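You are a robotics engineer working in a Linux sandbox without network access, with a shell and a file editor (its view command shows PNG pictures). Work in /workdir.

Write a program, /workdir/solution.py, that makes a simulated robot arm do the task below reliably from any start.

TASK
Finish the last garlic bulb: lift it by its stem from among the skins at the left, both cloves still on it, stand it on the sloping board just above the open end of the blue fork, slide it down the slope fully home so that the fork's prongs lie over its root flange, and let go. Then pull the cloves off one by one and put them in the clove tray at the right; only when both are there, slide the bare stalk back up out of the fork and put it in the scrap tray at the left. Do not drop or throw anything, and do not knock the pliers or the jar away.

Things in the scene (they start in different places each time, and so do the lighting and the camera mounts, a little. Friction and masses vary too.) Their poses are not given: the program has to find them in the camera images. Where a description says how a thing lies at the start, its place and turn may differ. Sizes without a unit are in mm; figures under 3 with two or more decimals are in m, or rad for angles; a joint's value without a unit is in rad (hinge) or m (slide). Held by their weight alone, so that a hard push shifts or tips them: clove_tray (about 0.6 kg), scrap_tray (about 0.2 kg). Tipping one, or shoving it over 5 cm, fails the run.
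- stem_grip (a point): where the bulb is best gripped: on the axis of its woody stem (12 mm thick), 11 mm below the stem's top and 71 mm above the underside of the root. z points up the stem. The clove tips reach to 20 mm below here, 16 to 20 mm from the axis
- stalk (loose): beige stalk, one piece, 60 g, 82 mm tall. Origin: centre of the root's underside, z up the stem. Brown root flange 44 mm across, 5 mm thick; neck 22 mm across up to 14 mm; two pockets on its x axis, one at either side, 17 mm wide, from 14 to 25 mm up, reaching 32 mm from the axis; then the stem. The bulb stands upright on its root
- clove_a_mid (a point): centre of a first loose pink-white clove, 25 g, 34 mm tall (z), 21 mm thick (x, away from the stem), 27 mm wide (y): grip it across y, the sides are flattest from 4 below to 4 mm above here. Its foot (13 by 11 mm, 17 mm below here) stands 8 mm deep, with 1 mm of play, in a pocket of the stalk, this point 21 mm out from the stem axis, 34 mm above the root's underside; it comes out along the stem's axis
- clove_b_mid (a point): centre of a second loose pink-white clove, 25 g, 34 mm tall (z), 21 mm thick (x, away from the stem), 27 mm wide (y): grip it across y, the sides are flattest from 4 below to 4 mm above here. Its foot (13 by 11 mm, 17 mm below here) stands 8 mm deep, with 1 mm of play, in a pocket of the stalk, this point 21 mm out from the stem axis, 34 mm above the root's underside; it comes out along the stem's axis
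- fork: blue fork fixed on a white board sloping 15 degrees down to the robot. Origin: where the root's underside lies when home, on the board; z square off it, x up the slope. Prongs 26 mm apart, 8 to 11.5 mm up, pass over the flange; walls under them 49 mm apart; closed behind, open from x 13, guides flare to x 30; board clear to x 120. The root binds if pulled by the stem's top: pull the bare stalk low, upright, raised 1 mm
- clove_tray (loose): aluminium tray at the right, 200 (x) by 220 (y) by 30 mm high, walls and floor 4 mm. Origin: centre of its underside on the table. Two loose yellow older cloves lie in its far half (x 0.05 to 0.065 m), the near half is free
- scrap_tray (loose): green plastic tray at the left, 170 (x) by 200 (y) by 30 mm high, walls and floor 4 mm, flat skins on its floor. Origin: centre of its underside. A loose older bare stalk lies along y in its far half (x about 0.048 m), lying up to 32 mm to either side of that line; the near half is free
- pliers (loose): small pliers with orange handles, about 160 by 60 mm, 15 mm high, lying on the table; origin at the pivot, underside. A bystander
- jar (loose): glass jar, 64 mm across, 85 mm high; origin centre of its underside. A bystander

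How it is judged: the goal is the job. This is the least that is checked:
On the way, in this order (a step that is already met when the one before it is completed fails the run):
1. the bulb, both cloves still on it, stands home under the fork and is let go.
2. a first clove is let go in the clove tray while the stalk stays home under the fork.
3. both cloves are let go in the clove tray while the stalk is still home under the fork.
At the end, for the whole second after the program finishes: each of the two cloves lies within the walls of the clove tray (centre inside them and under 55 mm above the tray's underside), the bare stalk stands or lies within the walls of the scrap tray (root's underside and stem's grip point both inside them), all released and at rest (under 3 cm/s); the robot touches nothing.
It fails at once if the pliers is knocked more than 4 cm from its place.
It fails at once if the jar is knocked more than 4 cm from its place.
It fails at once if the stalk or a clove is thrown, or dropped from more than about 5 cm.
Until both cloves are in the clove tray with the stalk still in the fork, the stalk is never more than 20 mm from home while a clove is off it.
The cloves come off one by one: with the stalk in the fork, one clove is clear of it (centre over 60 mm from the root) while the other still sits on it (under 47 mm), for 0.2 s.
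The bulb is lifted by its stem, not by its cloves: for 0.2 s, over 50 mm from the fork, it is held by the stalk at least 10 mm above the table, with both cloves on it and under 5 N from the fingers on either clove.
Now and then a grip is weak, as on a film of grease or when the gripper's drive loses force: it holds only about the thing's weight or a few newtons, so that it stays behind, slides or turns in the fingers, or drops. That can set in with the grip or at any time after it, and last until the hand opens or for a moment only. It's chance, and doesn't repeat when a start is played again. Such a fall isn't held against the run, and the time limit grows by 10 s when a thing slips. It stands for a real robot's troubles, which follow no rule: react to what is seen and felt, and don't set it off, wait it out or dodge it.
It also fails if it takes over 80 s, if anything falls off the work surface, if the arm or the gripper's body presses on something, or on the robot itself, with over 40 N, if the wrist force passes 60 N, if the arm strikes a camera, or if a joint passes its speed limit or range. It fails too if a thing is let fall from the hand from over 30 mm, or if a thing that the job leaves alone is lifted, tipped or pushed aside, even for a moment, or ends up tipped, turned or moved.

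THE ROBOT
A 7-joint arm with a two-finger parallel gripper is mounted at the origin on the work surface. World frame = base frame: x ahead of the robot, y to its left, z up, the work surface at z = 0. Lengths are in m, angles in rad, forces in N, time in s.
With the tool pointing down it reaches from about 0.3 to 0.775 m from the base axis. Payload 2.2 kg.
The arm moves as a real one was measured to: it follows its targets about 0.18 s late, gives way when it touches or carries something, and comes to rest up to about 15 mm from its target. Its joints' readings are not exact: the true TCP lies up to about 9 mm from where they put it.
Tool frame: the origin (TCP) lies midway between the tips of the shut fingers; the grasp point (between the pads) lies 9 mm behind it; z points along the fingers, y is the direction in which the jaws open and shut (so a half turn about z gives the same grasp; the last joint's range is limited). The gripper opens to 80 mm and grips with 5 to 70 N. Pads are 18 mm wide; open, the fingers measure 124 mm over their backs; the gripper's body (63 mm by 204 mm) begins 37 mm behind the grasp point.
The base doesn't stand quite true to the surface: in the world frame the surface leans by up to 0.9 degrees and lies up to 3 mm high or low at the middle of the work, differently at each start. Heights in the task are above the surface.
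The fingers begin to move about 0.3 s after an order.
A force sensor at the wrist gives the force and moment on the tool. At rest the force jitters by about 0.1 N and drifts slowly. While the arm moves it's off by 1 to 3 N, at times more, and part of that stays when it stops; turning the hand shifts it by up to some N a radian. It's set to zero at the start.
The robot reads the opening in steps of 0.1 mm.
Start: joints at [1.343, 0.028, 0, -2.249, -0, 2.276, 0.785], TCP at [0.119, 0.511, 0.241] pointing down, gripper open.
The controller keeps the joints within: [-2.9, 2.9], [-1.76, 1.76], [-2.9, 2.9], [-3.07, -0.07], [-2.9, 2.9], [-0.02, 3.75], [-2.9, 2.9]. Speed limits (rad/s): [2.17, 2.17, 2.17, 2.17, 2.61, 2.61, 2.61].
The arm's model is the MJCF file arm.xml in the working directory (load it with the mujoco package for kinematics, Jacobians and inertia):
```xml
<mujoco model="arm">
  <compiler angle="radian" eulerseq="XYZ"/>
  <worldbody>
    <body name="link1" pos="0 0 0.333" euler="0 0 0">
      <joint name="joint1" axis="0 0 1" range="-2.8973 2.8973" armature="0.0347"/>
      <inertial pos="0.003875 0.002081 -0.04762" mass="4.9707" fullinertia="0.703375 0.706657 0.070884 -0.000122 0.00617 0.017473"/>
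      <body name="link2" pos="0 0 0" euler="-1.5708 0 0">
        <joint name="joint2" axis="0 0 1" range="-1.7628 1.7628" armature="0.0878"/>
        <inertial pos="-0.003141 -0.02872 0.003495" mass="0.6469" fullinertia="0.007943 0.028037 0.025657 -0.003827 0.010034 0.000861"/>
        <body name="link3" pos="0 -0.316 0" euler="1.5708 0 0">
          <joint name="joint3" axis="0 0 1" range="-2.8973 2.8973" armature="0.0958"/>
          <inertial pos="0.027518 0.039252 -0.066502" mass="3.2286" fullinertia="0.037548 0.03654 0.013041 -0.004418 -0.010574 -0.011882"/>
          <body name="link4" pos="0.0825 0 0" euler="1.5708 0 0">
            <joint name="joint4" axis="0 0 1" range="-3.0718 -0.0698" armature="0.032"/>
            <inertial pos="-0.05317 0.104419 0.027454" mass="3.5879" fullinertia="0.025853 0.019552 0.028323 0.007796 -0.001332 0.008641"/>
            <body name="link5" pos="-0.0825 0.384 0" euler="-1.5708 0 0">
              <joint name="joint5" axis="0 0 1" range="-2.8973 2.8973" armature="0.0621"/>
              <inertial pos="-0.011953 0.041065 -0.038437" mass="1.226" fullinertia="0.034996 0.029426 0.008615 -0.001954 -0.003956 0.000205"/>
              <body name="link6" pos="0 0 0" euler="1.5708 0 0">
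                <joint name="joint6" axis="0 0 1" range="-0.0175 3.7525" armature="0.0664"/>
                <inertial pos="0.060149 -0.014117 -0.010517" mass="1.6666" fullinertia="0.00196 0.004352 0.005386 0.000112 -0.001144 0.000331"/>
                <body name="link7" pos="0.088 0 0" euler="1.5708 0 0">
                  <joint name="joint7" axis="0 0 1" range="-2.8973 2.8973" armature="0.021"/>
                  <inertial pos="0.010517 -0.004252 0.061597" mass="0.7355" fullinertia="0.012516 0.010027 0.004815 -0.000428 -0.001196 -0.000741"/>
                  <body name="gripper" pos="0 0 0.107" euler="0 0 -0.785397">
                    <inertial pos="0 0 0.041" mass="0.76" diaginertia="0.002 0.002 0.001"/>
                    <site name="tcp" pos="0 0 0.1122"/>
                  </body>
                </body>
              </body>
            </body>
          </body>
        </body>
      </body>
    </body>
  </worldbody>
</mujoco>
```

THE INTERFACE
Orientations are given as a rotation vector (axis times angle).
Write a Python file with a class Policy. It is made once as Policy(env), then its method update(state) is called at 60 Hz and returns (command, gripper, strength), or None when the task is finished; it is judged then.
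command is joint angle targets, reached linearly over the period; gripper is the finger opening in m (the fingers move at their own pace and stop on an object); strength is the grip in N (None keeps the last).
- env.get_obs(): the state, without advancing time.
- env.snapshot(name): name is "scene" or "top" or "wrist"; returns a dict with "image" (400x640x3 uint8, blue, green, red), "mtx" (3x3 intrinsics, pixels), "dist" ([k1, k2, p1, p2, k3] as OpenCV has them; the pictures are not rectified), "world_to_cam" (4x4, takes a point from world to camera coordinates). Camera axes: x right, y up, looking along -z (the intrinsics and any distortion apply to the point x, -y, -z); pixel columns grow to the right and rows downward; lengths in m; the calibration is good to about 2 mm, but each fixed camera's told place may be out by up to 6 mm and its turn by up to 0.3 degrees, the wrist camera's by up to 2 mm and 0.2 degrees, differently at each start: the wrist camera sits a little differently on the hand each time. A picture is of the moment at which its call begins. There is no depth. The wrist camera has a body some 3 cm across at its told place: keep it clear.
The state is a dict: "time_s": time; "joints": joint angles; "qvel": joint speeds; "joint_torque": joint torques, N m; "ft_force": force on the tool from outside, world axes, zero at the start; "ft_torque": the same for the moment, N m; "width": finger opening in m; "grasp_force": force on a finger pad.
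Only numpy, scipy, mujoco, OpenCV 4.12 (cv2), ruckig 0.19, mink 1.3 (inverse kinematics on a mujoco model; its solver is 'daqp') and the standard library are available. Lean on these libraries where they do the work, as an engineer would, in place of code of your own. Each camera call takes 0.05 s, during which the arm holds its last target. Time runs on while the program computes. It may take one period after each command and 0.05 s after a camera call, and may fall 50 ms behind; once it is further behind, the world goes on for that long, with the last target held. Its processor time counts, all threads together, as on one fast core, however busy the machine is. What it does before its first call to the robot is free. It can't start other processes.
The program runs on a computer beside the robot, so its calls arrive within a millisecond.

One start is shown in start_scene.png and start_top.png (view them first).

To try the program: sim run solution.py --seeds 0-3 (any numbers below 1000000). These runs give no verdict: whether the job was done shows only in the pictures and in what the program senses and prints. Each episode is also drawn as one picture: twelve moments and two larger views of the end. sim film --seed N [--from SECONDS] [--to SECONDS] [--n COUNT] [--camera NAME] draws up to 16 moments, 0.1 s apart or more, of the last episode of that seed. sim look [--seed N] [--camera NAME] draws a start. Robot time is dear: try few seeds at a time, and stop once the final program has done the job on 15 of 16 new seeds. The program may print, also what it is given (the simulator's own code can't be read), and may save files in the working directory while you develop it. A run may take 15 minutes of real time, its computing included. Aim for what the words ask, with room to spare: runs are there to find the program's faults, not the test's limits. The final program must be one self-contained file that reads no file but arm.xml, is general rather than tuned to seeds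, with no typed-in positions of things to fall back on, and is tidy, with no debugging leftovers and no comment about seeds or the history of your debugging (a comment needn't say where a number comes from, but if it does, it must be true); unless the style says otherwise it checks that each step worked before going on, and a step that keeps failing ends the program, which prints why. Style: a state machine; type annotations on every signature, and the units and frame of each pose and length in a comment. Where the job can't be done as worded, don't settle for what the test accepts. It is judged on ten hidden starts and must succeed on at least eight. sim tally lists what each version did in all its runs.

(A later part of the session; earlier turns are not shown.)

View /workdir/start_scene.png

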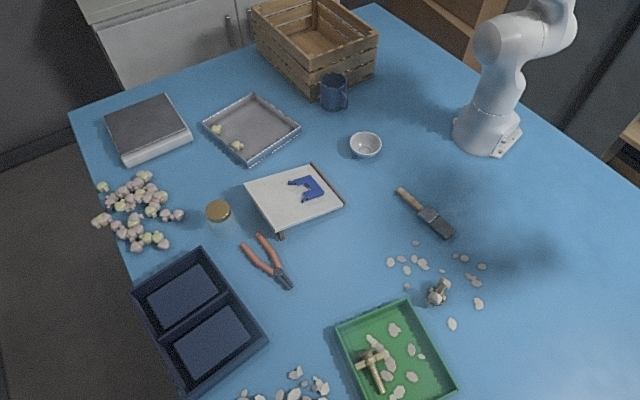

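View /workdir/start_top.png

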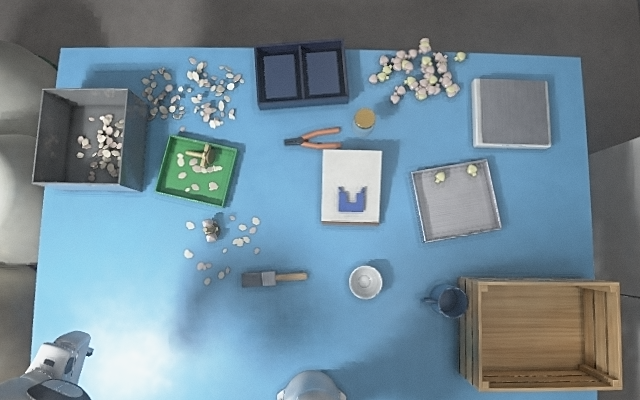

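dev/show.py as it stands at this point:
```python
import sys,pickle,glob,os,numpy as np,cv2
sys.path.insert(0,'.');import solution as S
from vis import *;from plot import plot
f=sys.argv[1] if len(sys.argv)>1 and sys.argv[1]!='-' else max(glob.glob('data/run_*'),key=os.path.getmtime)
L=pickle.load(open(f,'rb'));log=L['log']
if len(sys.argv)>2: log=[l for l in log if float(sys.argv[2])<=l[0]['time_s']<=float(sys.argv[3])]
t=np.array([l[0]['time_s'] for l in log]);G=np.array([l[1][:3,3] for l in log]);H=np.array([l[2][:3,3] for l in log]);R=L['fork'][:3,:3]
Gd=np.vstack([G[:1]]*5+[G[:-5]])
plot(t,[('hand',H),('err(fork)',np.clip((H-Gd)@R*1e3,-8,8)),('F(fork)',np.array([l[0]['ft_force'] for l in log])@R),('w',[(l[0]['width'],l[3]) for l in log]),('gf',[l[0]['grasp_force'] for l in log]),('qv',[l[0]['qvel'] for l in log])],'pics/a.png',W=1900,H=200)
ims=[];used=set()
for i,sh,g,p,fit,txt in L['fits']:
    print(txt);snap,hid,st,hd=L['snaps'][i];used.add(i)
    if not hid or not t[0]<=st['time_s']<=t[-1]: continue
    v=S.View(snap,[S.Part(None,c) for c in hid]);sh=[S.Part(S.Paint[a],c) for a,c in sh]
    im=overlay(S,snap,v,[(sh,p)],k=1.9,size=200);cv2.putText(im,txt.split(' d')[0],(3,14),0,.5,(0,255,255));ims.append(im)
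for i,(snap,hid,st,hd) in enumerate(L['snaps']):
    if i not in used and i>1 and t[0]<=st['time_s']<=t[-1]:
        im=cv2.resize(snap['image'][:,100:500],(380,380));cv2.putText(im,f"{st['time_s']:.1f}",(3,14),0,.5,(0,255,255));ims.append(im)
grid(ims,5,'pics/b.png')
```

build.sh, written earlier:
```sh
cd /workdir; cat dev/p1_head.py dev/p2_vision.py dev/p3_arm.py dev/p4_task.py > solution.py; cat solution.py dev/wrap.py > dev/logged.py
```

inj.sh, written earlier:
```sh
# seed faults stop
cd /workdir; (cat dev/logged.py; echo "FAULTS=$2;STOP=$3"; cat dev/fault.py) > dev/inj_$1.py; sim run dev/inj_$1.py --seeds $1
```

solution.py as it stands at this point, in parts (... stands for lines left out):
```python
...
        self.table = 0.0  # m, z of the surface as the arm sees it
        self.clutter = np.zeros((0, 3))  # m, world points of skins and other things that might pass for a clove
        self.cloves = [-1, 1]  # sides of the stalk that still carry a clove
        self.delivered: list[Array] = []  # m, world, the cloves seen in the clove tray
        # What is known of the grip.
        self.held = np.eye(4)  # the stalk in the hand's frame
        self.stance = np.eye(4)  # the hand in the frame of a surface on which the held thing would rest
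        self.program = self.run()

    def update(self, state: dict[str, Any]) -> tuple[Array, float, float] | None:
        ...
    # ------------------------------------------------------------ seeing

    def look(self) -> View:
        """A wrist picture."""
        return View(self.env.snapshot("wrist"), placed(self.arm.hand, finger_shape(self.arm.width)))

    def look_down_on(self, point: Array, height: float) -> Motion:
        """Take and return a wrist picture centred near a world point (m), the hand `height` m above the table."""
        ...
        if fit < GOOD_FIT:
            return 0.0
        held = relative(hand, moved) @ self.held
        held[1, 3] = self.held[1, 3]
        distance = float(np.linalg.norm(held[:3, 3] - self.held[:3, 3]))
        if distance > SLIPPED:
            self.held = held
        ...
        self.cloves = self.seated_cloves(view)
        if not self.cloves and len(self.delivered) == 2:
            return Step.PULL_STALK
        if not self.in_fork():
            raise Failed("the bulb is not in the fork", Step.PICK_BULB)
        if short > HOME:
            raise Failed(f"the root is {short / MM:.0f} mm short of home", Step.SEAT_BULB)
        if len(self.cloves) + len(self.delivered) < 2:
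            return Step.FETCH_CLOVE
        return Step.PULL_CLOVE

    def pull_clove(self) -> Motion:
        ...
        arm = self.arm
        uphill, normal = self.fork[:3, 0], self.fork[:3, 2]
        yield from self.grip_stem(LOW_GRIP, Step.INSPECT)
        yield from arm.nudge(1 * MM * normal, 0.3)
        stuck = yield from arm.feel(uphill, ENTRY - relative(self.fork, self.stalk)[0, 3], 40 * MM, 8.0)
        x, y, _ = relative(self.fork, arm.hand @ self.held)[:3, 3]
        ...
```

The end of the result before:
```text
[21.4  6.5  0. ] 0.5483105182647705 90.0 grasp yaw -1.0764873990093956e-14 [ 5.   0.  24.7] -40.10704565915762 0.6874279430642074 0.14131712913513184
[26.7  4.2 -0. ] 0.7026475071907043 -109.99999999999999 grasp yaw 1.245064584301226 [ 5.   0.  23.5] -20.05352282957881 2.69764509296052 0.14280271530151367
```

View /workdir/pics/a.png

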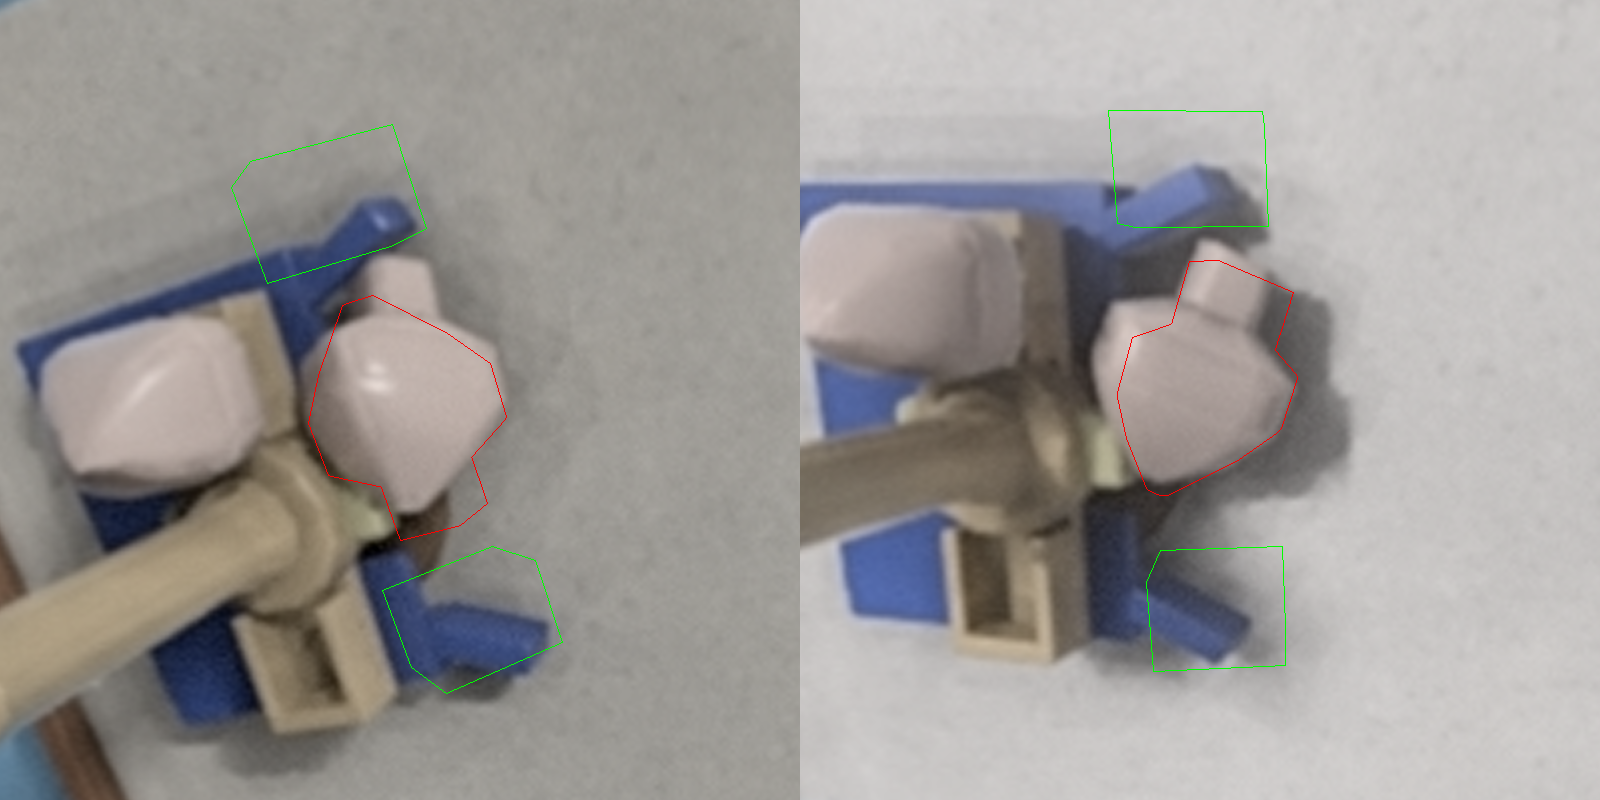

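```bash
cd /workdir; python - <<'E'
s=open('dev/fault.py').read()
s=s[:s.index('if SHORT:')]+'''if SHORT:
    _i0=Policy.inspect;_n=[0]
    def _i(s):
        global HOME
        HOME=-1 if _n[0]==0 else 3.5e-3;_n[0]=1
        return (yield from _i0(s))
    Policy.inspect=_i
'''
open('dev/fault.py','w').write(s)
E
sh dev/inj.sh 1 "[('PULL_CLOVE',0,4.0,.3,.035)]" "('PULL_CLOVE',1)" 1 &
sh dev/inj.sh 3 "[('PULL_CLOVE',0,4.0,.3,.035),('PULL_STALK',0,4.4,.3,.02)]" None; wait
```

```text
seed 1: ran (51.44 s, 1.43 s of it while the program computed)
  peaks (forces smoothed over 0.04 s; joint_speed as a share of its limit): {'wrist_N': 13.57, 'joint_speed': 0.56}
  printed:
    15.4 s: INSPECT failed: the root is -1 mm short of home
    27.8 s: PULL_CLOVE failed: the clove slipped out of the fingers
    35.8 s: FETCH_CLOVE failed: no firm grip on it
    slip [0.2, 0.1, 0.4] new [[424], [426], [370], [409], [719]] insp [-1.6 -1.9][0.86, 0.94] [-2.1 -0.4][0.84, 0.92] [-1.7  0.7][0.03, 0.91] [-1.7  0.2][0.05, 0.91]
    GRIPDROP ['27.0s:20->0.0N']
    lowfits []
    data/run_2578290.pkl 0:SURVEY 0:PICK_BULB 5:CARRY_BULB 10:SEAT_BULB 15:INSPECT 15:SEAT_BULB 22:INSPECT 23:PULL_CLOVE 28:INSPECT 29:FETCH_CLOVE 36:FETCH_CLOVE 43:PLACE_CLOVE 48:COUNT_CLOVES 49:INSPECT 50:PULL_CLOVE
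seed 1 drawn, picture: /workdir/pics/film_23_1.png
1 run
seed 3: ran (64.77 s, 1.42 s of it while the program computed)
  peaks (forces smoothed over 0.04 s; joint_speed as a share of its limit): {'wrist_N': 7.97, 'joint_speed': 0.6}
  printed:
    21.9 s: PULL_CLOVE failed: the clove slipped out of the fingers
    Done: both cloves are in the clove tray and the stalk is in the scrap tray.
    slip [2.5, 1.2, 1.1, 1.0, 0.8] new [[502], [511], [573], [808, 581]] insp [-2.6 -2.4][0.88, 0.86] [-3.  -2.1][0.03, 0.85] [-2.6 -2.3][0.03, 0.85] [-2.4 -0.8][0.05, 0.04]
    GRIPDROP ['21.2s:20->0.0N', '56.5s:44->0.1N']
    lowfits []
    data/run_2639996.pkl 0:SURVEY 0:PICK_BULB 6:CARRY_BULB 12:SEAT_BULB 16:INSPECT 17:PULL_CLOVE 22:INSPECT 23:FETCH_CLOVE 31:PLACE_CLOVE 36:COUNT_CLOVES 37:INSPECT 39:PULL_CLOVE 44:PLACE_CLOVE 50:COUNT_CLOVES 50:INSPECT 52:PULL_STALK 58:SCRAP_STALK
seed 3 drawn, picture: /workdir/pics/film_22_3.png
1 run
```

```bash
cd /workdir; python dev/show.py data/run_2639996.pkl 50 64 | tail -10
```

View /workdir/pics/a.png

View /workdir/pics/film_22_3.png

View /workdir/pics/b.png

```text
51.8 STALK f0.85 d[0.9 0.2 0. ] r[-0.   0.  -5.1]
51.8 FORK f0.95 d[-1.4 -0.5  0. ] r[-0.   0.  -0.1]
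57.9 STALK f0.91 d[ 0.1 -1.9  1. ] r[-0.   0.1 -0.2]
57.9 STALK f0.89 d[ 0.1 -2.  -5.5] r[ 0.  -0.4 -0.3]
57.9 STALK f0.61 d[ 0.  -1.7 -5.9] r[ 0.  -4.4 -0.1]
60.0 GREEN f0.97 d[5.2 8.8 4.2] r[0.  0.  0.3]
60.0 STALK f0.95 d[ 0.2 -1.7  0.3] r[-0.1  0.7 -0.3]
60.0 STALK f0.95 d[ 0.1 -1.8 -5.7] r[-0.   0.  -0.4]
60.0 STALK f0.68 d[-0.1 -1.4 -5.4] r[-0.  -4.1 -0.1]
63.3 STALK f0.90 d[ 0.7  0.3 -2.2] r[-1.3 -0.7  0.6]
```

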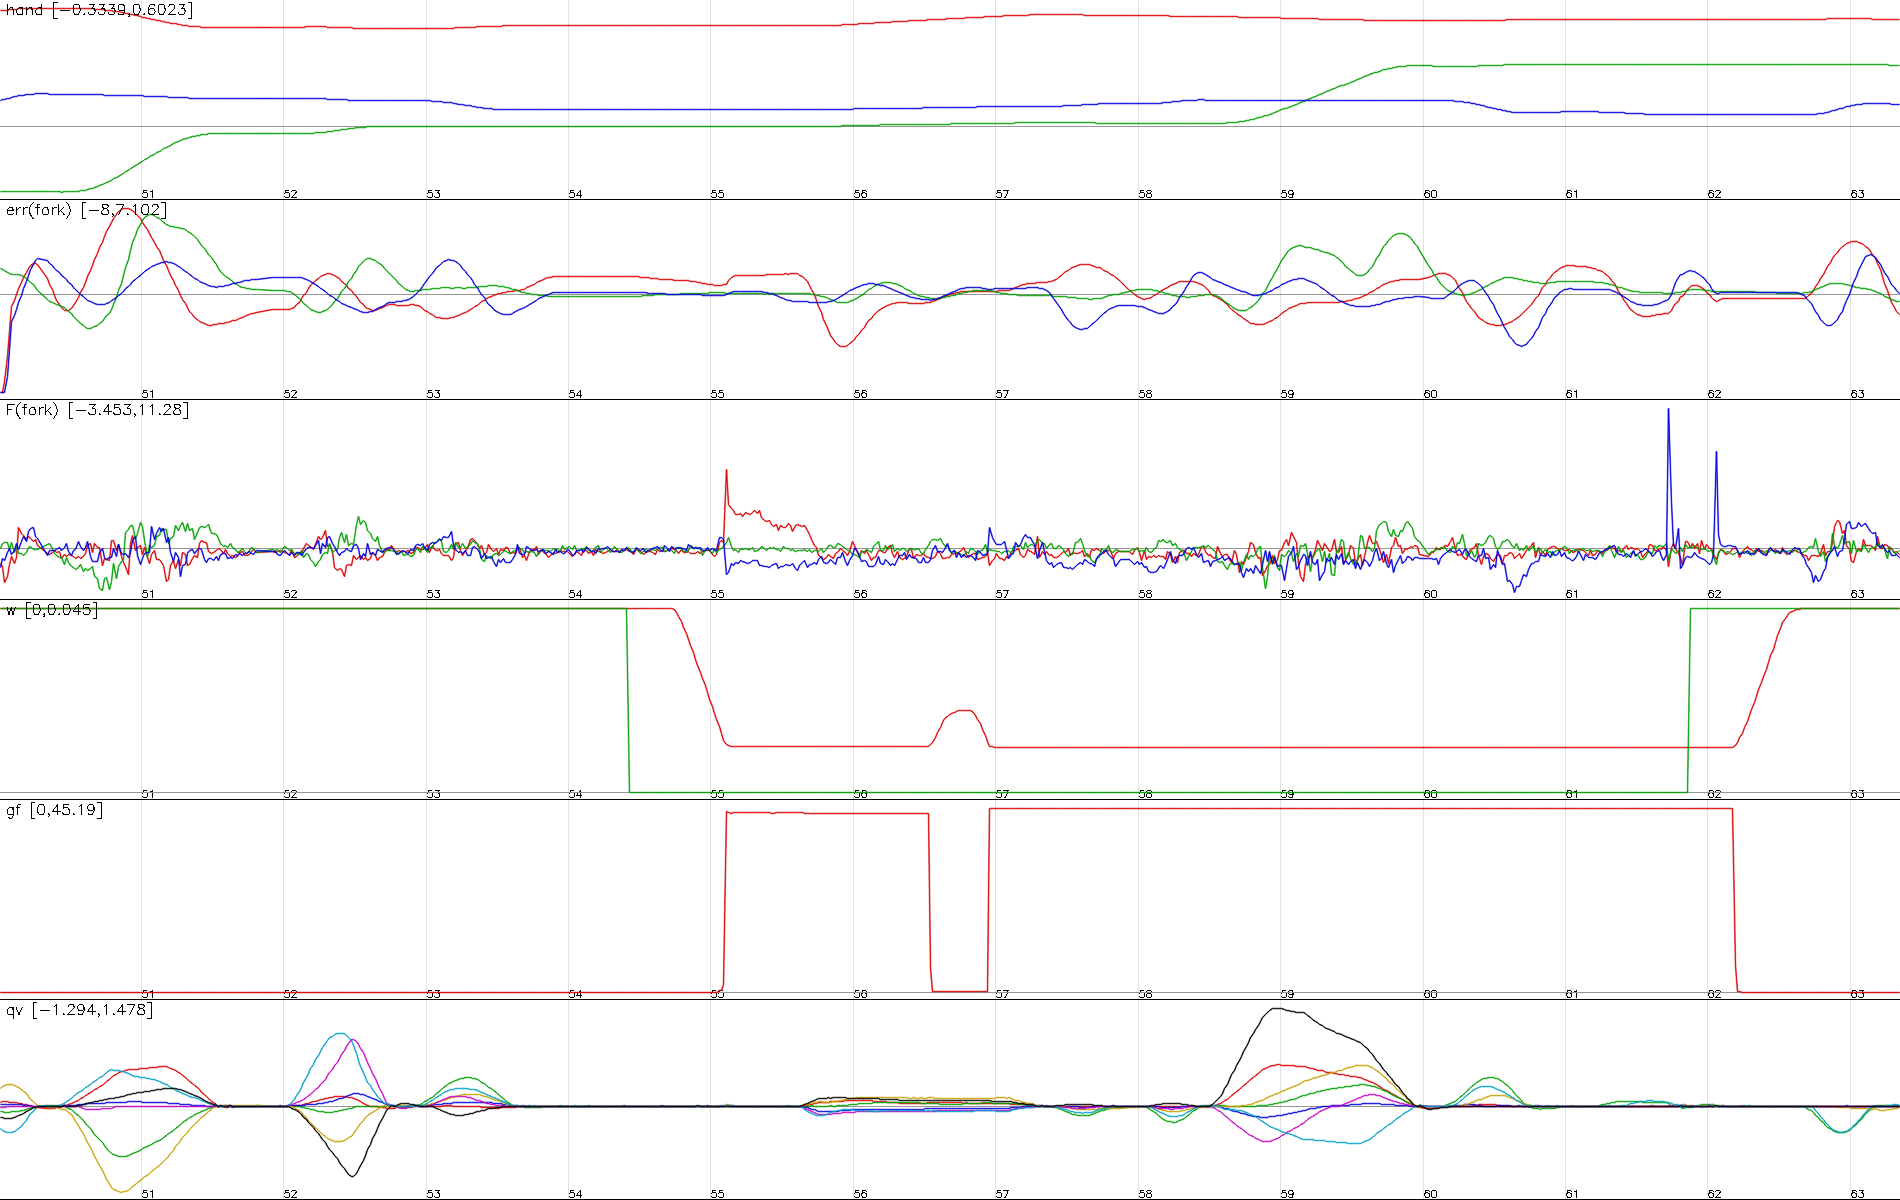

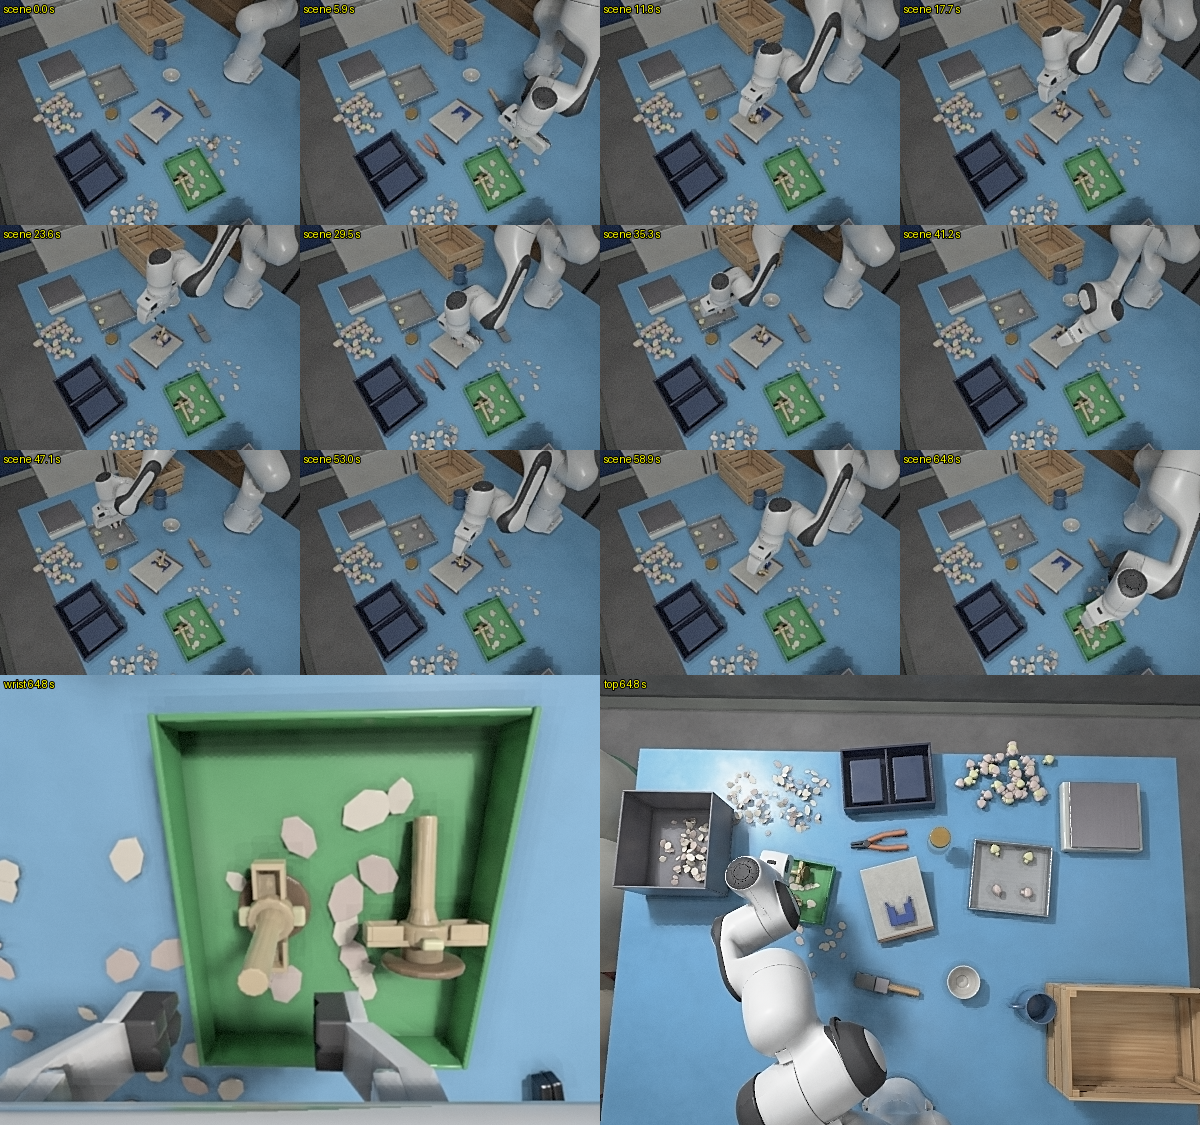

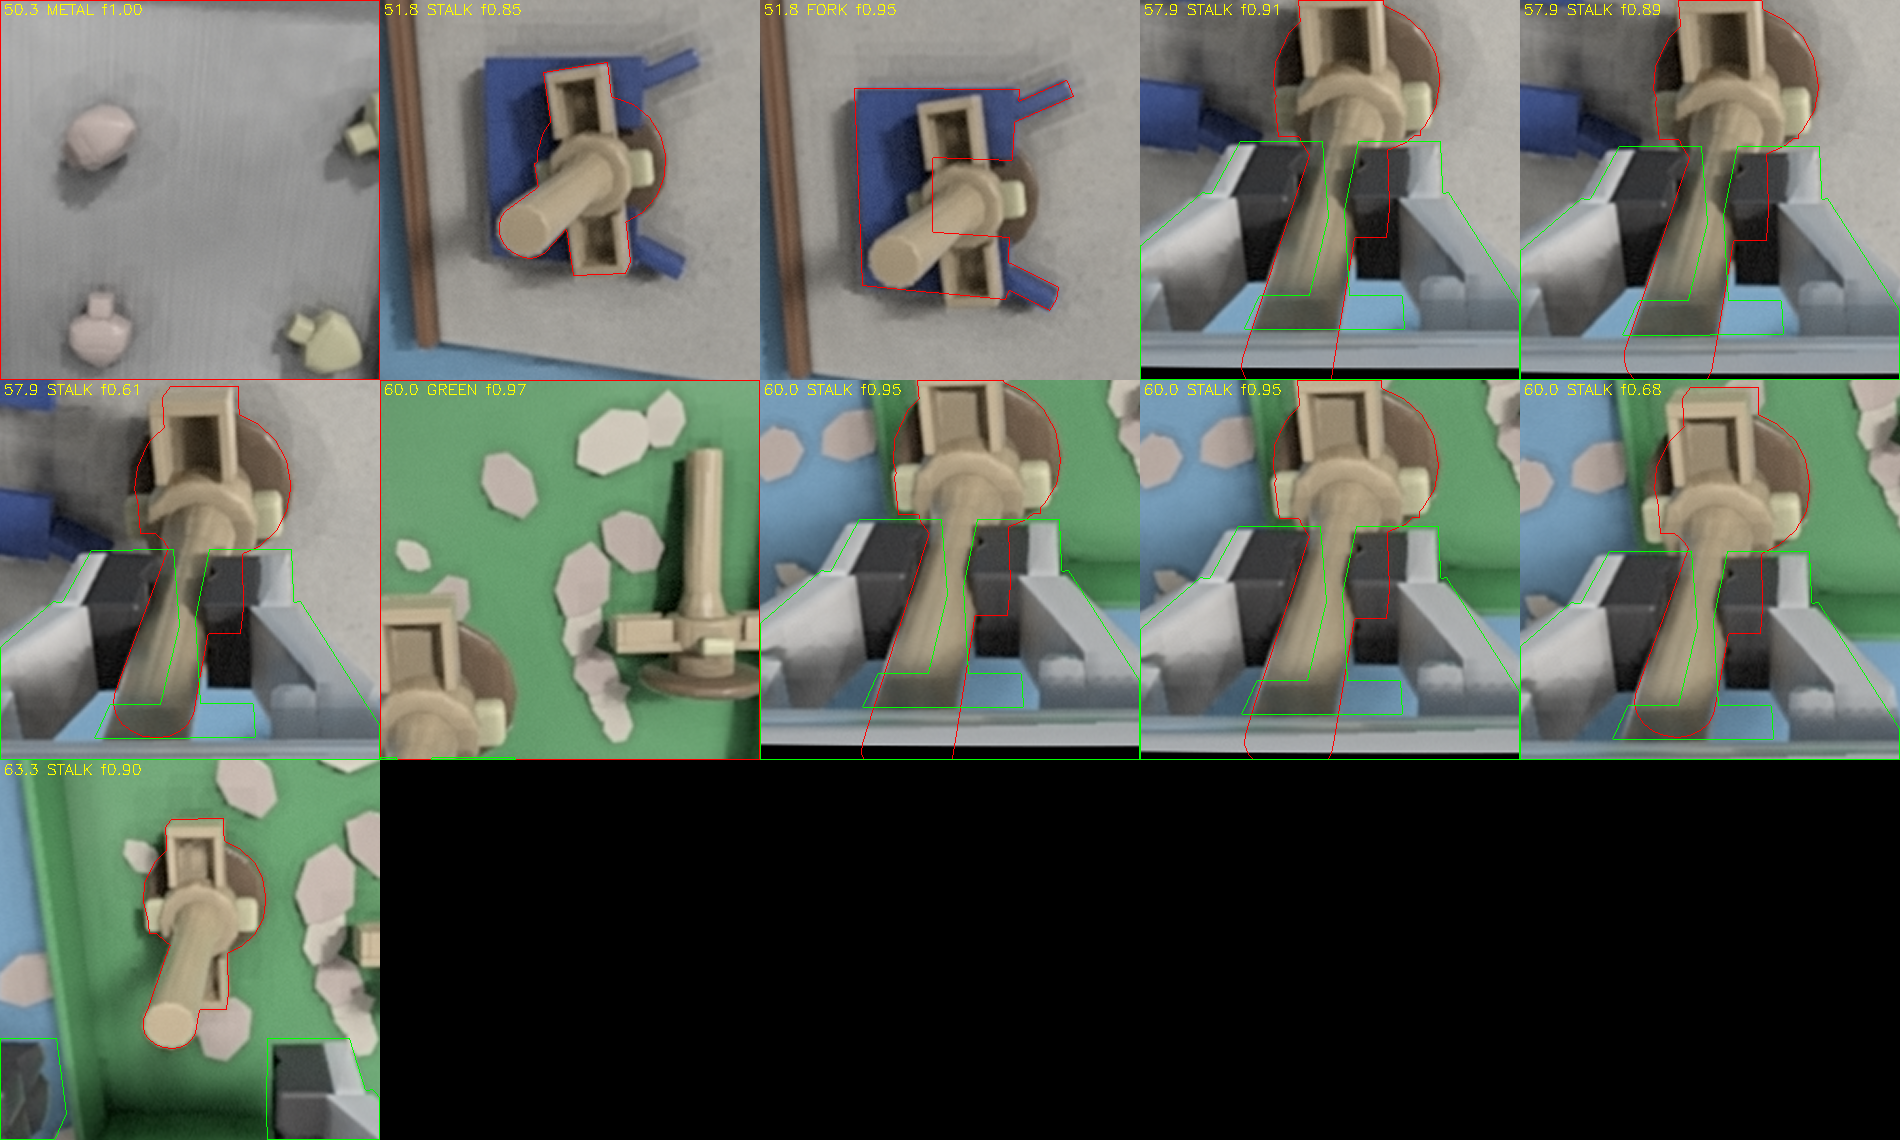

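```bash
cd /workdir; python - <<'E'
p='dev/p4_task.py';s=open(p).read()
def rep(a,b):
    global s
    assert a in s,a
    s=s.replace(a,b)
rep('''        """A wrist picture."""
        return View(self.env.snapshot("wrist"), placed(self.arm.hand, finger_shape(self.arm.width)))
''','''        """A wrist picture, corrected for what is known of the camera's seat on the hand."""
        snapshot, hand = dict(self.env.snapshot("wrist")), self.arm.hand
        snapshot["world_to_cam"] = snapshot["world_to_cam"] @ shift(*(self.camera_error * hand[:3, 1]))
        return View(snapshot, placed(hand, finger_shape(self.arm.width)))
''')
rep('''        held[1, 3] = self.held[1, 3]
''','''        # The jaws centre the stem, so what is seen of a shift along them is the camera's error.
        self.camera_error = float(np.clip(self.camera_error + held[1, 3] - self.held[1, 3], -3 * MM, 3 * MM))
        held[1, 3] = self.held[1, 3]
''')
rep("        self.program = self.run()","        self.camera_error = 0.0  # m along the hand's y, by which the wrist camera misplaces things\n        self.program = self.run()")
rep("        self.delivered: list","        self.seated = False  # whether the whole bulb has been seen home\n        self.delivered: list")
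rep("        if not self.in_fork():\n            raise Failed(\"the bulb is not","        if not self.seated and len(self.cloves) < 2:\n            raise Failed(\"a clove came off before the bulb was home\", Step.GIVE_UP)\n        if not self.in_fork():\n            raise Failed(\"the bulb is not")
rep("        if len(self.cloves) + len(self.delivered) < 2:\n            return Step.FETCH_CLOVE\n        return Step.PULL_CLOVE","        self.seated = True\n        return Step.FETCH_CLOVE if len(self.cloves) + len(self.delivered) < 2 else Step.PULL_CLOVE")
rep("arm.nudge(1 * MM * normal, 0.3)","arm.nudge(1 * MM * (normal + uphill), 0.3)")
open(p,'w').write(s)
E
sh dev/build.sh; awk 'length>120{print FILENAME": "FNR": "length}' solution.py; wc -l solution.py; sed -n 1,440p solution.py
```

```bash
cd /workdir; sed -n '/^# -* task/,$p' solution.py
```

```bash
cd /workdir; sim run dev/logged.py --seeds 20-23
```

```text
solution.py: 229: 121
solution.py: 291: 121
1269 solution.py
"""Finish a garlic bulb: seat it in the fork, pull both cloves off, discard the stalk.

Conventions: lengths are in m, angles in rad, forces in N and times in s, unless a comment
says mm or px. A Pose is a 4x4 matrix from a thing's frame to the world (= robot base) frame,
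unless a comment names another frame. The hand's frame is the tool frame moved to the grasp
point: z along the fingers, y the way the jaws move, x towards the wrist camera.
"""
from __future__ import annotations

import copy
from collections import Counter, deque
from collections.abc import Callable, Generator, Sequence
from dataclasses import dataclass
from enum import Enum, auto
from itertools import product
from typing import Any

import cv2
import mink
import mujoco
import numpy as np
import ruckig
from scipy.interpolate import PchipInterpolator
from scipy.ndimage import map_coordinates
from scipy.optimize import least_squares
from scipy.spatial import ConvexHull
from scipy.spatial.transform import Rotation

cv2.setNumThreads(1)

Array = np.ndarray
Pose = np.ndarray
MM = 1e-3  # m
DT = 1 / 60  # s, control period
FIXED = 1e-4  # m or rad, the doubt of a coordinate that a fit is to leave alone


# ---------------------------------------------------------------- geometry

def shift(x: float = 0.0, y: float = 0.0, z: float = 0.0) -> Pose:
    """Translation, m."""
    pose = np.eye(4)
    pose[:3, 3] = x, y, z
    return pose


def turn(x: float = 0.0, y: float = 0.0, z: float = 0.0) -> Pose:
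    """Rotation by a rotation vector, rad."""
    pose = np.eye(4)
    pose[:3, :3] = cv2.Rodrigues(np.array([x, y, z], float))[0]
    return pose


def apply(pose: Pose, points: Array) -> Array:
    """Points (m) of the pose's own frame, in the frame that the pose is given in."""
    return points @ pose[:3, :3].T + pose[:3, 3]


def relative(frame: Pose, pose: Pose) -> Pose:
    """The pose in the given frame."""
    return np.linalg.solve(frame, pose)


def heading(pose: Pose) -> float:
    """Angle of the pose's x axis about z of the frame that it is given in, rad."""
    return float(np.arctan2(pose[1, 0], pose[0, 0]))


def lean(pose: Pose) -> float:
    """Angle between the pose's z axis and z of the frame that it is given in, rad."""
    return float(np.arccos(np.clip(pose[2, 2], -1, 1)))


def handy(frame: Pose) -> Pose:
    """The frame or its half turn about z, whichever keeps the last joint further from its limits."""
    return frame if np.cos(heading(frame) - np.radians(75)) >= 0 else frame @ turn(z=np.pi)


DOWN = turn(x=np.pi)  # a hand that points down the z axis of a frame, its camera on that frame's x
ACROSS = turn(z=np.pi / 2)  # camera to the left and jaws fore and aft; in the fork, cloves left and right
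UP = np.array([0.0, 0.0, 1.0])  # world


# ---------------------------------------------------------------- shapes

class Paint(Enum):
    """Colours as (log red/green, log green/blue), which shade hardly changes."""
    TABLE = (-0.30, -0.19)
    BOARD = (0.00, 0.02)
    METAL = (-0.01, -0.01)
    GREEN = (-0.50, 0.38)
    FORK = (-0.22, -0.55)
    STALK = (0.08, 0.20)
    CLOVE = (0.09, 0.03)


@dataclass
class Part:
    """A convex piece of a thing."""
    paint: Paint | None  # None: it only hides what is behind it
    corners: Array  # m, in the thing's frame


Shape = list[Part]


def prism(paint: Paint | None, outline: Sequence[tuple[float, float]], z0: float, z1: float) -> Part:
    """An outline in x and y, drawn out from z0 to z1; all mm."""
    return Part(paint, MM * np.array([(x, y, z) for x, y in outline for z in (z0, z1)], float))


def box(paint: Paint | None, x: tuple[float, float], y: tuple[float, float],
        z: tuple[float, float]) -> Part:
    """A box from its spans, mm."""
    return prism(paint, list(product(x, y)), *z)


def rod(paint: Paint, radius: float, z0: float, z1: float) -> Part:
    """A cylinder about z; all mm."""
    angles = np.linspace(0, 2 * np.pi, 20, endpoint=False)
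    return prism(paint, [(radius * np.cos(a), radius * np.sin(a)) for a in angles], z0, z1)


def placed(pose: Pose, shape: Shape) -> Shape:
    """The shape moved by the pose."""
    return [Part(part.paint, apply(pose, part.corners)) for part in shape]


def clove_shape() -> Shape:
    """A clove about its centre: rounded-square sections that taper to a tip, and the foot."""
    angles = np.linspace(0, 2 * np.pi, 20, endpoint=False) + np.pi / 20
    circle = np.c_[np.cos(angles), np.sin(angles)]
    section = np.sign(circle) * np.abs(circle) ** 0.55 * (10.5, 13.5)  # mm
    levels = [(-9, 0.5, 0), (-5, 0.97, 0), (3, 0.97, 0), (9, 0.68, -1), (17, 0.16, -3)]  # z mm, scale, x mm
    body = np.vstack([np.c_[section * scale + (x, 0), np.full(20, z)] for z, scale, x in levels])
    return [Part(Paint.CLOVE, MM * body), box(Paint.CLOVE, (-6, 6), (-5, 5), (-17, -8))]


def finger_shape(width: float) -> Shape:
    """What the fingers, `width` m apart, and the palm hide from the wrist camera; hand frame."""
    gap = width / 2 / MM  # mm
    parts = [box(None, (-33, 16), (-105, 105), (-60, -37))]
    for side in (-1, 1):
        parts.append(box(None, (-9, 9), (side * (gap - 2), side * (gap + 14)), (-10, 9)))
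        slant = [(x, side * (gap + y), z) for x in (-10, 10) for y, z in ((7, -9), (15, -7), (10, -40), (28, -40))]
        parts.append(Part(None, MM * np.array(slant)))
    return parts


def fork_shape() -> Shape:
    """The fork in its own frame: bridge, back wall, and on each side a prong, a wall and a guide."""
    parts = [box(Paint.FORK, (-39, -13.5), (-34, 34), (8, 11.5)), box(Paint.FORK, (-39, -24), (-34, 34), (0, 8))]
    for side in (-1, 1):
        guide = [(13, 24.5 * side), (30, 32 * side), (28, 36.5 * side), (11, 29 * side)]
        parts += [box(Paint.FORK, (-39, 13), (13 * side, 34 * side), (8, 11.5)),
                  box(Paint.FORK, (-39, 13), (24.5 * side, 34 * side), (0, 8)), prism(Paint.FORK, guide, 0, 11.5)]
    return parts


def bulb_shape(sides: Sequence[int], sag: float = 0.0) -> Shape:
    """The stalk with cloves on the given sides, in the stalk's frame; the cloves lean `sag` rad towards its y."""
    leaning = shift(z=20 * MM) @ turn(x=-sag) @ shift(z=-20 * MM)
    return STALK + [part for side in sides for part in placed(leaning @ CLOVE_SEATS[side], CLOVE)]


def bulb_shapes(sides: Sequence[int], stalk: Pose) -> list[Shape]:
    """How the bulb may look at that pose: on a slope the cloves may lean over in their pockets."""
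    downhill = -stalk[2, 1]  # sine of the slope along the stalk's y
    sags = (0.0, np.sign(downhill) * 0.2) if sides and abs(downhill) > 0.1 else (0.0,)  # rad
    return [bulb_shape(sides, sag) for sag in sags]


@dataclass
class Tray:
    """An open tray, 30 mm high, with walls and floor 4 mm thick."""
    paint: Paint
    x: float  # mm, half its length
    y: float  # mm, half its width
    pose: Pose  # of the centre of its underside

    def rim(self) -> Shape:
        """Its top as a flat plate, in its own frame."""
        return [box(self.paint, (-self.x, self.x), (-self.y, self.y), (29, 30))]

    def walls(self) -> Shape:
        """Its walls, in its own frame."""
        x, y = self.x, self.y
        return [wall for side in (-1, 1) for wall in (box(None, (side * x, side * (x - 4)), (-y, y), (0, 30)),
                                                      box(None, (-x, x), (side * y, side * (y - 4)), (0, 30)))]

    def holds(self, points: Array) -> bool:
        """Whether the world points (m) all lie between its walls."""
        return bool(np.all(np.abs(apply(np.linalg.inv(self.pose), points)[..., :2]) / MM < (self.x - 4, self.y - 4)))

    def spot(self, y: float) -> Pose:
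        """A place on its floor, `y` m to the left, between the near wall and the older things in the far half."""
        return self.pose @ shift(-35 * MM, y, TRAY_FLOOR)


def cloud(shape: Shape) -> Array:
    """Points (m, shape's frame) some 6 mm apart that fill the parts."""
    points = []
    for part in shape:
        spans = zip(part.corners.min(0), part.corners.max(0))
        axes = [np.linspace(low, high, int((high - low) / (6 * MM)) + 2) for low, high in spans]
        grid = np.stack(np.meshgrid(*axes), axis=-1).reshape(-1, 3)
        faces = ConvexHull(part.corners).equations
        inside = (grid @ faces[:, :3].T + faces[:, 3]).max(1) < 0.1 * MM
        points += [grid[inside], part.corners]
    return np.vstack(points)


def clearance(hand: Pose, opening: float, obstacles: Array) -> float:
    """Least distance (m) from world points to the hand, whose fingers close from `opening` m to 20 mm;
    negative if a point is inside."""
    gap = opening / 2 / MM  # mm
    # Spans (mm, hand frame, y mirrored) of a pad, a finger and the palm; then the camera.
    low = MM * np.array([(-9, 10, -9), (-10, 16, -39), (-32, -102, -137), (55, -33, -98)])
    high = MM * np.array([(9, gap + 13, 9), (10, gap + 24, -9), (32, 102, -37), (87, 33, -66)])
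    points = apply(np.linalg.inv(hand), obstacles)[:, None]
    points[..., 1] = np.abs(points[..., 1])
    return float(np.maximum(low - points, points - high).max(2).min(initial=1.0))


def plan_grasp(place: Pose, yaws: Sequence[float], opening: float, obstacles: Array) -> tuple[Pose, Pose, float]:
    """How to grip a low thing that lies along the x of the surface frame `place`, the hand turned by one of
    the yaws: the turned surface frame, the hand's pose in it, and its clearance (m) of the world points."""
    options = []
    for yaw, tilt, aside, lift in product(yaws, (0, -0.35, 0.35, -0.7, 0.7), (0, -5 * MM, 5 * MM), (0, 5 * MM, 10 * MM)):
        pad_reach = 9 * MM * (np.cos(tilt) + abs(np.sin(tilt)))  # m below the grasp point
        stance = shift(aside, 0, pad_reach + 2 * MM + lift) @ turn(y=tilt) @ DOWN
        awkwardness = MM * (2 * abs(np.sin(2 * yaw)) + abs(yaw) + abs(tilt)) + abs(aside) / 6 + lift / 3  # m
        options.append((awkwardness, handy(place @ turn(z=yaw)), stance))
    near = obstacles[np.linalg.norm(obstacles - place[:3, 3], axis=1) < 0.13]
    best, merit = (place, DOWN, -np.inf), -np.inf
    for awkwardness, frame, stance in sorted(options, key=lambda option: option[0]):
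        if AMPLE_ROOM - awkwardness <= merit:
            break
        room = min(clearance(frame @ stance, opening, near), AMPLE_ROOM)
        if room - awkwardness > merit:
            best, merit = (frame, stance, room), room - awkwardness
    return best


AMPLE_ROOM = 5 * MM  # m, beyond which more clearance is worth nothing
SLOPE = np.radians(15)  # rad, of the board
STEM_WIDTH = 12 * MM  # m
CLOVE_WIDTH = 27 * MM  # m, across its y
TRAY_FLOOR = 4 * MM  # m, above the tray's underside

# Each clove's pose in the stalk's frame, by the side of the stalk's x axis that it sits on.
CLOVE_SEATS = {1: shift(21 * MM, 0, 34 * MM), -1: turn(z=np.pi) @ shift(21 * MM, 0, 34 * MM)}
CLOVE = clove_shape()
STALK = [rod(Paint.STALK, 22, 0, 5), rod(Paint.STALK, 11, 5, 26),
         box(Paint.STALK, (-32, 32), (-8.5, 8.5), (14, 25)), box(Paint.STALK, (-5, 5), (-17, 17), (15, 21)),
         rod(Paint.STALK, 6, 26, 54), rod(Paint.STALK, 6, 54, 77), rod(Paint.STALK, 6, 77, 82)]
FORK = fork_shape()
BOARD = box(Paint.BOARD, (-72, 131), (-80, 80), (-8, 0))  # fork's frame
BOARD_LIP = box(None, (-78, -72), (-80, 80), (0, 10))  # fork's frame

# A fallen thing in a frame that lies on the surface under it and whose x runs along it.
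LYING_CLOVES = [shift(z=12 * MM) @ turn(y=np.pi / 2) @ turn(z=roll) for roll in (0, np.pi / 2)]
LYING_STALK = shift(z=13.5 * MM) @ turn(y=np.radians(101.5)) @ turn(z=np.pi / 2) @ shift(z=-45 * MM)


# ---------------------------------------------------------------- vision

def likeness(chroma: Array, paint: Paint) -> Array:
    """A measure that is high for the paint and low for what the paint is usually seen against."""
    red, yellow = chroma[..., 0], chroma[..., 1]
    if paint is Paint.FORK:
        return np.clip(-yellow - 0.02, 0, 0.5)
    if paint is Paint.GREEN:
        return np.clip(yellow - red - 0.2, 0, 0.5)
    if paint is Paint.STALK:
        return np.minimum(red + np.minimum(yellow, 4 * (red + 0.15)), 0.3) / 2
    return np.minimum(red, 0.1 if paint is Paint.CLOVE else 0.0)


def contrast(chroma: Array, paint: Paint, ground: Paint) -> Array:
    """How much more like the paint than the ground is; whatever is less like it counts as ground."""
    return np.maximum(likeness(chroma, paint) - likeness(np.array(ground.value), paint), -0.02)


class View:
    """An undistorted picture with its camera."""

    def __init__(self, snapshot: dict[str, Any], hidden: Shape | None = None) -> None:
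        matrix = np.asarray(snapshot["mtx"], float)
        size = snapshot["image"].shape[1::-1]
        maps = cv2.initUndistortRectifyMap(matrix, np.asarray(snapshot["dist"], float), None, matrix, size, cv2.CV_16SC2)
        image = cv2.remap(snapshot["image"], *maps, cv2.INTER_LINEAR, borderMode=cv2.BORDER_REPLICATE)
        level = cv2.log(cv2.GaussianBlur(image.astype(np.float32), (0, 0), 0.7) + 8)
        self.chroma = np.dstack([level[..., 2] - level[..., 1], level[..., 1] - level[..., 0]])
        cast = self.chroma[:280:4, ::4].reshape(-1, 2) - Paint.BOARD.value  # the rows above the fingers
        white = np.all(np.abs(cast) < 0.07, axis=1)
        if white.mean() > 0.1:
            self.chroma -= np.median(cast[white], axis=0).astype(np.float32)
        self.grey = cv2.GaussianBlur(cv2.cvtColor(image, cv2.COLOR_BGR2GRAY).astype(np.float32), (0, 0), 0.5)
        world_to_cam = np.asarray(snapshot["world_to_cam"], float)
        self.projection = matrix @ np.diag([1.0, -1.0, -1.0]) @ world_to_cam[:3]  # world m to px
        self.eye = np.linalg.inv(world_to_cam)[:3, 3]  # m, world
        self.hidden = hidden or []  # world frame

    def project(self, points: Array) -> Array:
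        """World points (m) to px."""
        rays = apply(self.projection, points)
        return rays[..., :2] / np.maximum(rays[..., 2:], 0.01)

    def on_plane(self, pixels: Array, plane: Pose) -> Array:
        """The world points (m) of the plane's z = 0 that are seen at the pixels."""
        homography = np.linalg.inv((self.projection @ plane)[:, [0, 1, 3]])
        rays = pixels @ homography[:, :2].T + homography[:, 2]
        return apply(plane, rays / rays[..., 2:] * (1, 1, 0))

    def distances(self, shape: Shape) -> Array:
        """From the camera to the middle of each part of a world-frame shape, m."""
        return np.array([np.linalg.norm(part.corners.mean(0) - self.eye) for part in shape])

    def draw(self, shape: Shape) -> Array:
        """Per pixel the index of the nearest part of a world-frame shape, or -1."""
        labels = np.full(self.chroma.shape[:2], -1, np.int16)
        for index in np.argsort(-self.distances(shape)):
            corners = np.round(16 * self.project(shape[index].corners)).astype(np.int32)
            cv2.fillConvexPoly(labels, cv2.convexHull(corners), int(index), shift=4)
        return labels

    def mask(self, paint: Paint) -> Array:
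        """Which pixels show the colour of a clove, or else of the stalk."""
        red, yellow = np.moveaxis(self.chroma - Paint.BOARD.value, 2, 0)
        if paint is Paint.CLOVE:
            found = (red > 0.025) & (red < 0.15) & (yellow > -0.04) & (yellow < np.minimum(red + 0.02, 0.09))
        else:
            found = (yellow > 0.06) & (red > -0.03) & (red < yellow + 0.05)
        found &= self.draw(self.hidden) < 0
        return cv2.morphologyEx(found.astype(np.uint8), cv2.MORPH_OPEN, np.ones((3, 3), np.uint8)) > 0

    def blobs(self, mask: Array, height: float) -> list[tuple[Array, float]]:
        """Centre (px) and area (m^2, were it at world z = `height` m) of each patch of the mask."""
        _, _, stats, centres = cv2.connectedComponentsWithStats(mask.astype(np.uint8))
        found = []
        for centre, pixels in zip(centres[1:], stats[1:, cv2.CC_STAT_AREA]):
            here, right, below = self.on_plane(centre + ((0, 0), (1, 0), (0, 1)), shift(z=height))
            found.append((centre, pixels * float(np.linalg.norm(np.cross(right - here, below - here)))))
        return found


def search(view: View, shape: Shape, guesses: Sequence[Pose], ground: Paint, reach: float,
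           margin: float = 8 * MM) -> tuple[Pose, float]:
    """Template match: the best of the guesses, slid up to about `reach` m in its own x and y,
    and its correlation. `margin` m of the ground around the shape is part of the template."""
    paints = sorted({part.paint for part in shape}, key=lambda paint: paint.name)

    def features(chroma: Array) -> Array:
        return np.dstack([contrast(chroma, paint, ground) for paint in paints]).astype(np.float32)

    picture = features(view.chroma)
    palette = features(np.array([[part.paint.value for part in shape] + [ground.value]]))[0]
    best = guesses[0], -1.0
    for guess in guesses:
        labels = view.draw(placed(guess, shape))
        origin, beside = view.project(apply(guess, np.array([[0, 0, 0], [MM, MM, 0]])))
        scale = np.linalg.norm(beside - origin) / (MM * np.sqrt(2))  # px per m
        mask = cv2.dilate((labels >= 0).astype(np.uint8), np.ones((3, 3)), iterations=int(margin * scale + 1))
        x, y, w, h = cv2.boundingRect(mask)
        if w == 0:
            continue
        pad = int(reach * scale) + 1
        x0, y0 = max(x - pad, 0), max(y - pad, 0)
        template = cv2.GaussianBlur(palette[labels[y:y + h, x:x + w]], (0, 0), 1.0)
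        scores = cv2.matchTemplate(picture[y0:y + h + pad, x0:x + w + pad], template,
                                   cv2.TM_CCOEFF_NORMED, mask=mask[y:y + h, x:x + w])
        scores[~(np.abs(scores) <= 1)] = -1  # featureless ground has no correlation
        _, score, _, (column, row) = cv2.minMaxLoc(scores)
        if score > best[1]:
            found = guess.copy()
            found[:3, 3] = view.on_plane(origin + (x0 + column - x, y0 + row - y), guess)
            best = found, score
    return best


def outline_edges(view: View, shape: Shape, pose: Pose, ground: Paint, span: int,
                  others: Shape) -> tuple[Array, Array, Array, Array]:
    """Sample the shape's visible outline and look `span` px to either side for the colour edge.

    Returns the samples (m, shape's frame), their outward normals in the picture, the edges (px)
    and which samples have a clear edge. `others` (world frame) may hide some of the outline."""
    world = placed(pose, shape)
    covered = view.draw(world) >= 0
    covered[:span + 2] = covered[-span - 2:] = covered[:, :span + 2] = covered[:, -span - 2:] = True
    screens, screen_distances = view.draw(view.hidden + others), np.r_[view.distances(view.hidden + others), np.inf]
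    steps = np.arange(-span - 2, span + 2.1, 0.5)  # px
    results = []
    for part, moved, distance in zip(shape, world, view.distances(world)):
        pixels = view.project(moved.corners)
        hull = cv2.convexHull(pixels.astype(np.float32), returnPoints=False)[:, 0]
        hull = np.r_[hull, hull[0]]
        sides = np.diff(pixels[hull], axis=0)
        along = np.r_[0, np.cumsum(np.linalg.norm(sides, axis=1))]
        at = np.arange(1.0, along[-1], 3.0)
        points = np.stack([np.interp(at, along, column) for column in part.corners[hull].T], axis=1)
        normals = sides[np.searchsorted(along, at) - 1][:, ::-1] * (1, -1)
        normals /= np.linalg.norm(normals, axis=1, keepdims=True)
        centres = view.project(apply(pose, points))
        column, row = np.clip(np.round(centres + 2.5 * normals), 0, np.array(covered.shape[::-1]) - 1).astype(int).T
        keep = ~covered[row, column] & (screen_distances[screens[row, column]] > distance)
        points, normals, centres = points[keep], normals[keep], centres[keep]
        line = centres[:, None] + steps[:, None] * normals[:, None]
        chroma = np.stack([map_coordinates(view.chroma[..., k], [line[..., 1], line[..., 0]], order=1)
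                           for k in (0, 1)], axis=-1)
        full = contrast(np.array(part.paint.value), part.paint, ground)
        profile = contrast(chroma, part.paint, ground) / full
        drop = profile[:, :-4] - profile[:, 4:]
        rough = steps[2:-2][np.argmax(drop * np.exp(-0.5 * (steps[2:-2] / span) ** 2), axis=1), None]
        near = np.abs(steps[2:-2] - rough) <= 2
        clear = np.max(drop * near, axis=1, initial=0) > min(0.15, 0.03 / full)
        # Colour bleeds over a few pixels; brightness, where it changes too, places the edge better.
        grey = map_coordinates(view.grey, [line[..., 1], line[..., 0]], order=1)
        sharpness = np.abs(grey[:, 1:-3] - grey[:, 3:-1]) + 8 * np.maximum(drop, 0)
        weight = (near * sharpness + 1e-6) ** 6
        results.append((points, normals, centres + (weight @ steps[2:-2] / weight.sum(1))[:, None] * normals, clear))
    points, normals, edges, clear = (np.concatenate(column) for column in zip(*results))
    return points, normals, edges, clear


def refine(view: View, shape: Shape, guess: Pose, ground: Paint, doubt: Sequence[float],
           others: Shape | None = None, spans: Sequence[int] = (8, 5, 3)) -> tuple[Pose, float]:
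    """Fit the shape's outline to the picture; returns the pose and the share of outline that fits.

    `doubt` says how far the guess may be out along (m) and about (rad) its own x, y and z."""
    spread = np.asarray(doubt, float)

    def pose_at(change: Array) -> Pose:
        step = change * spread
        return guess @ shift(*step[:3]) @ turn(*step[3:])

    def misfit(change: Array) -> Array:
        return ((view.project(apply(pose_at(change), points)) - edges) * normals).sum(1)[clear]  # px

    def cost(change: Array) -> Array:
```

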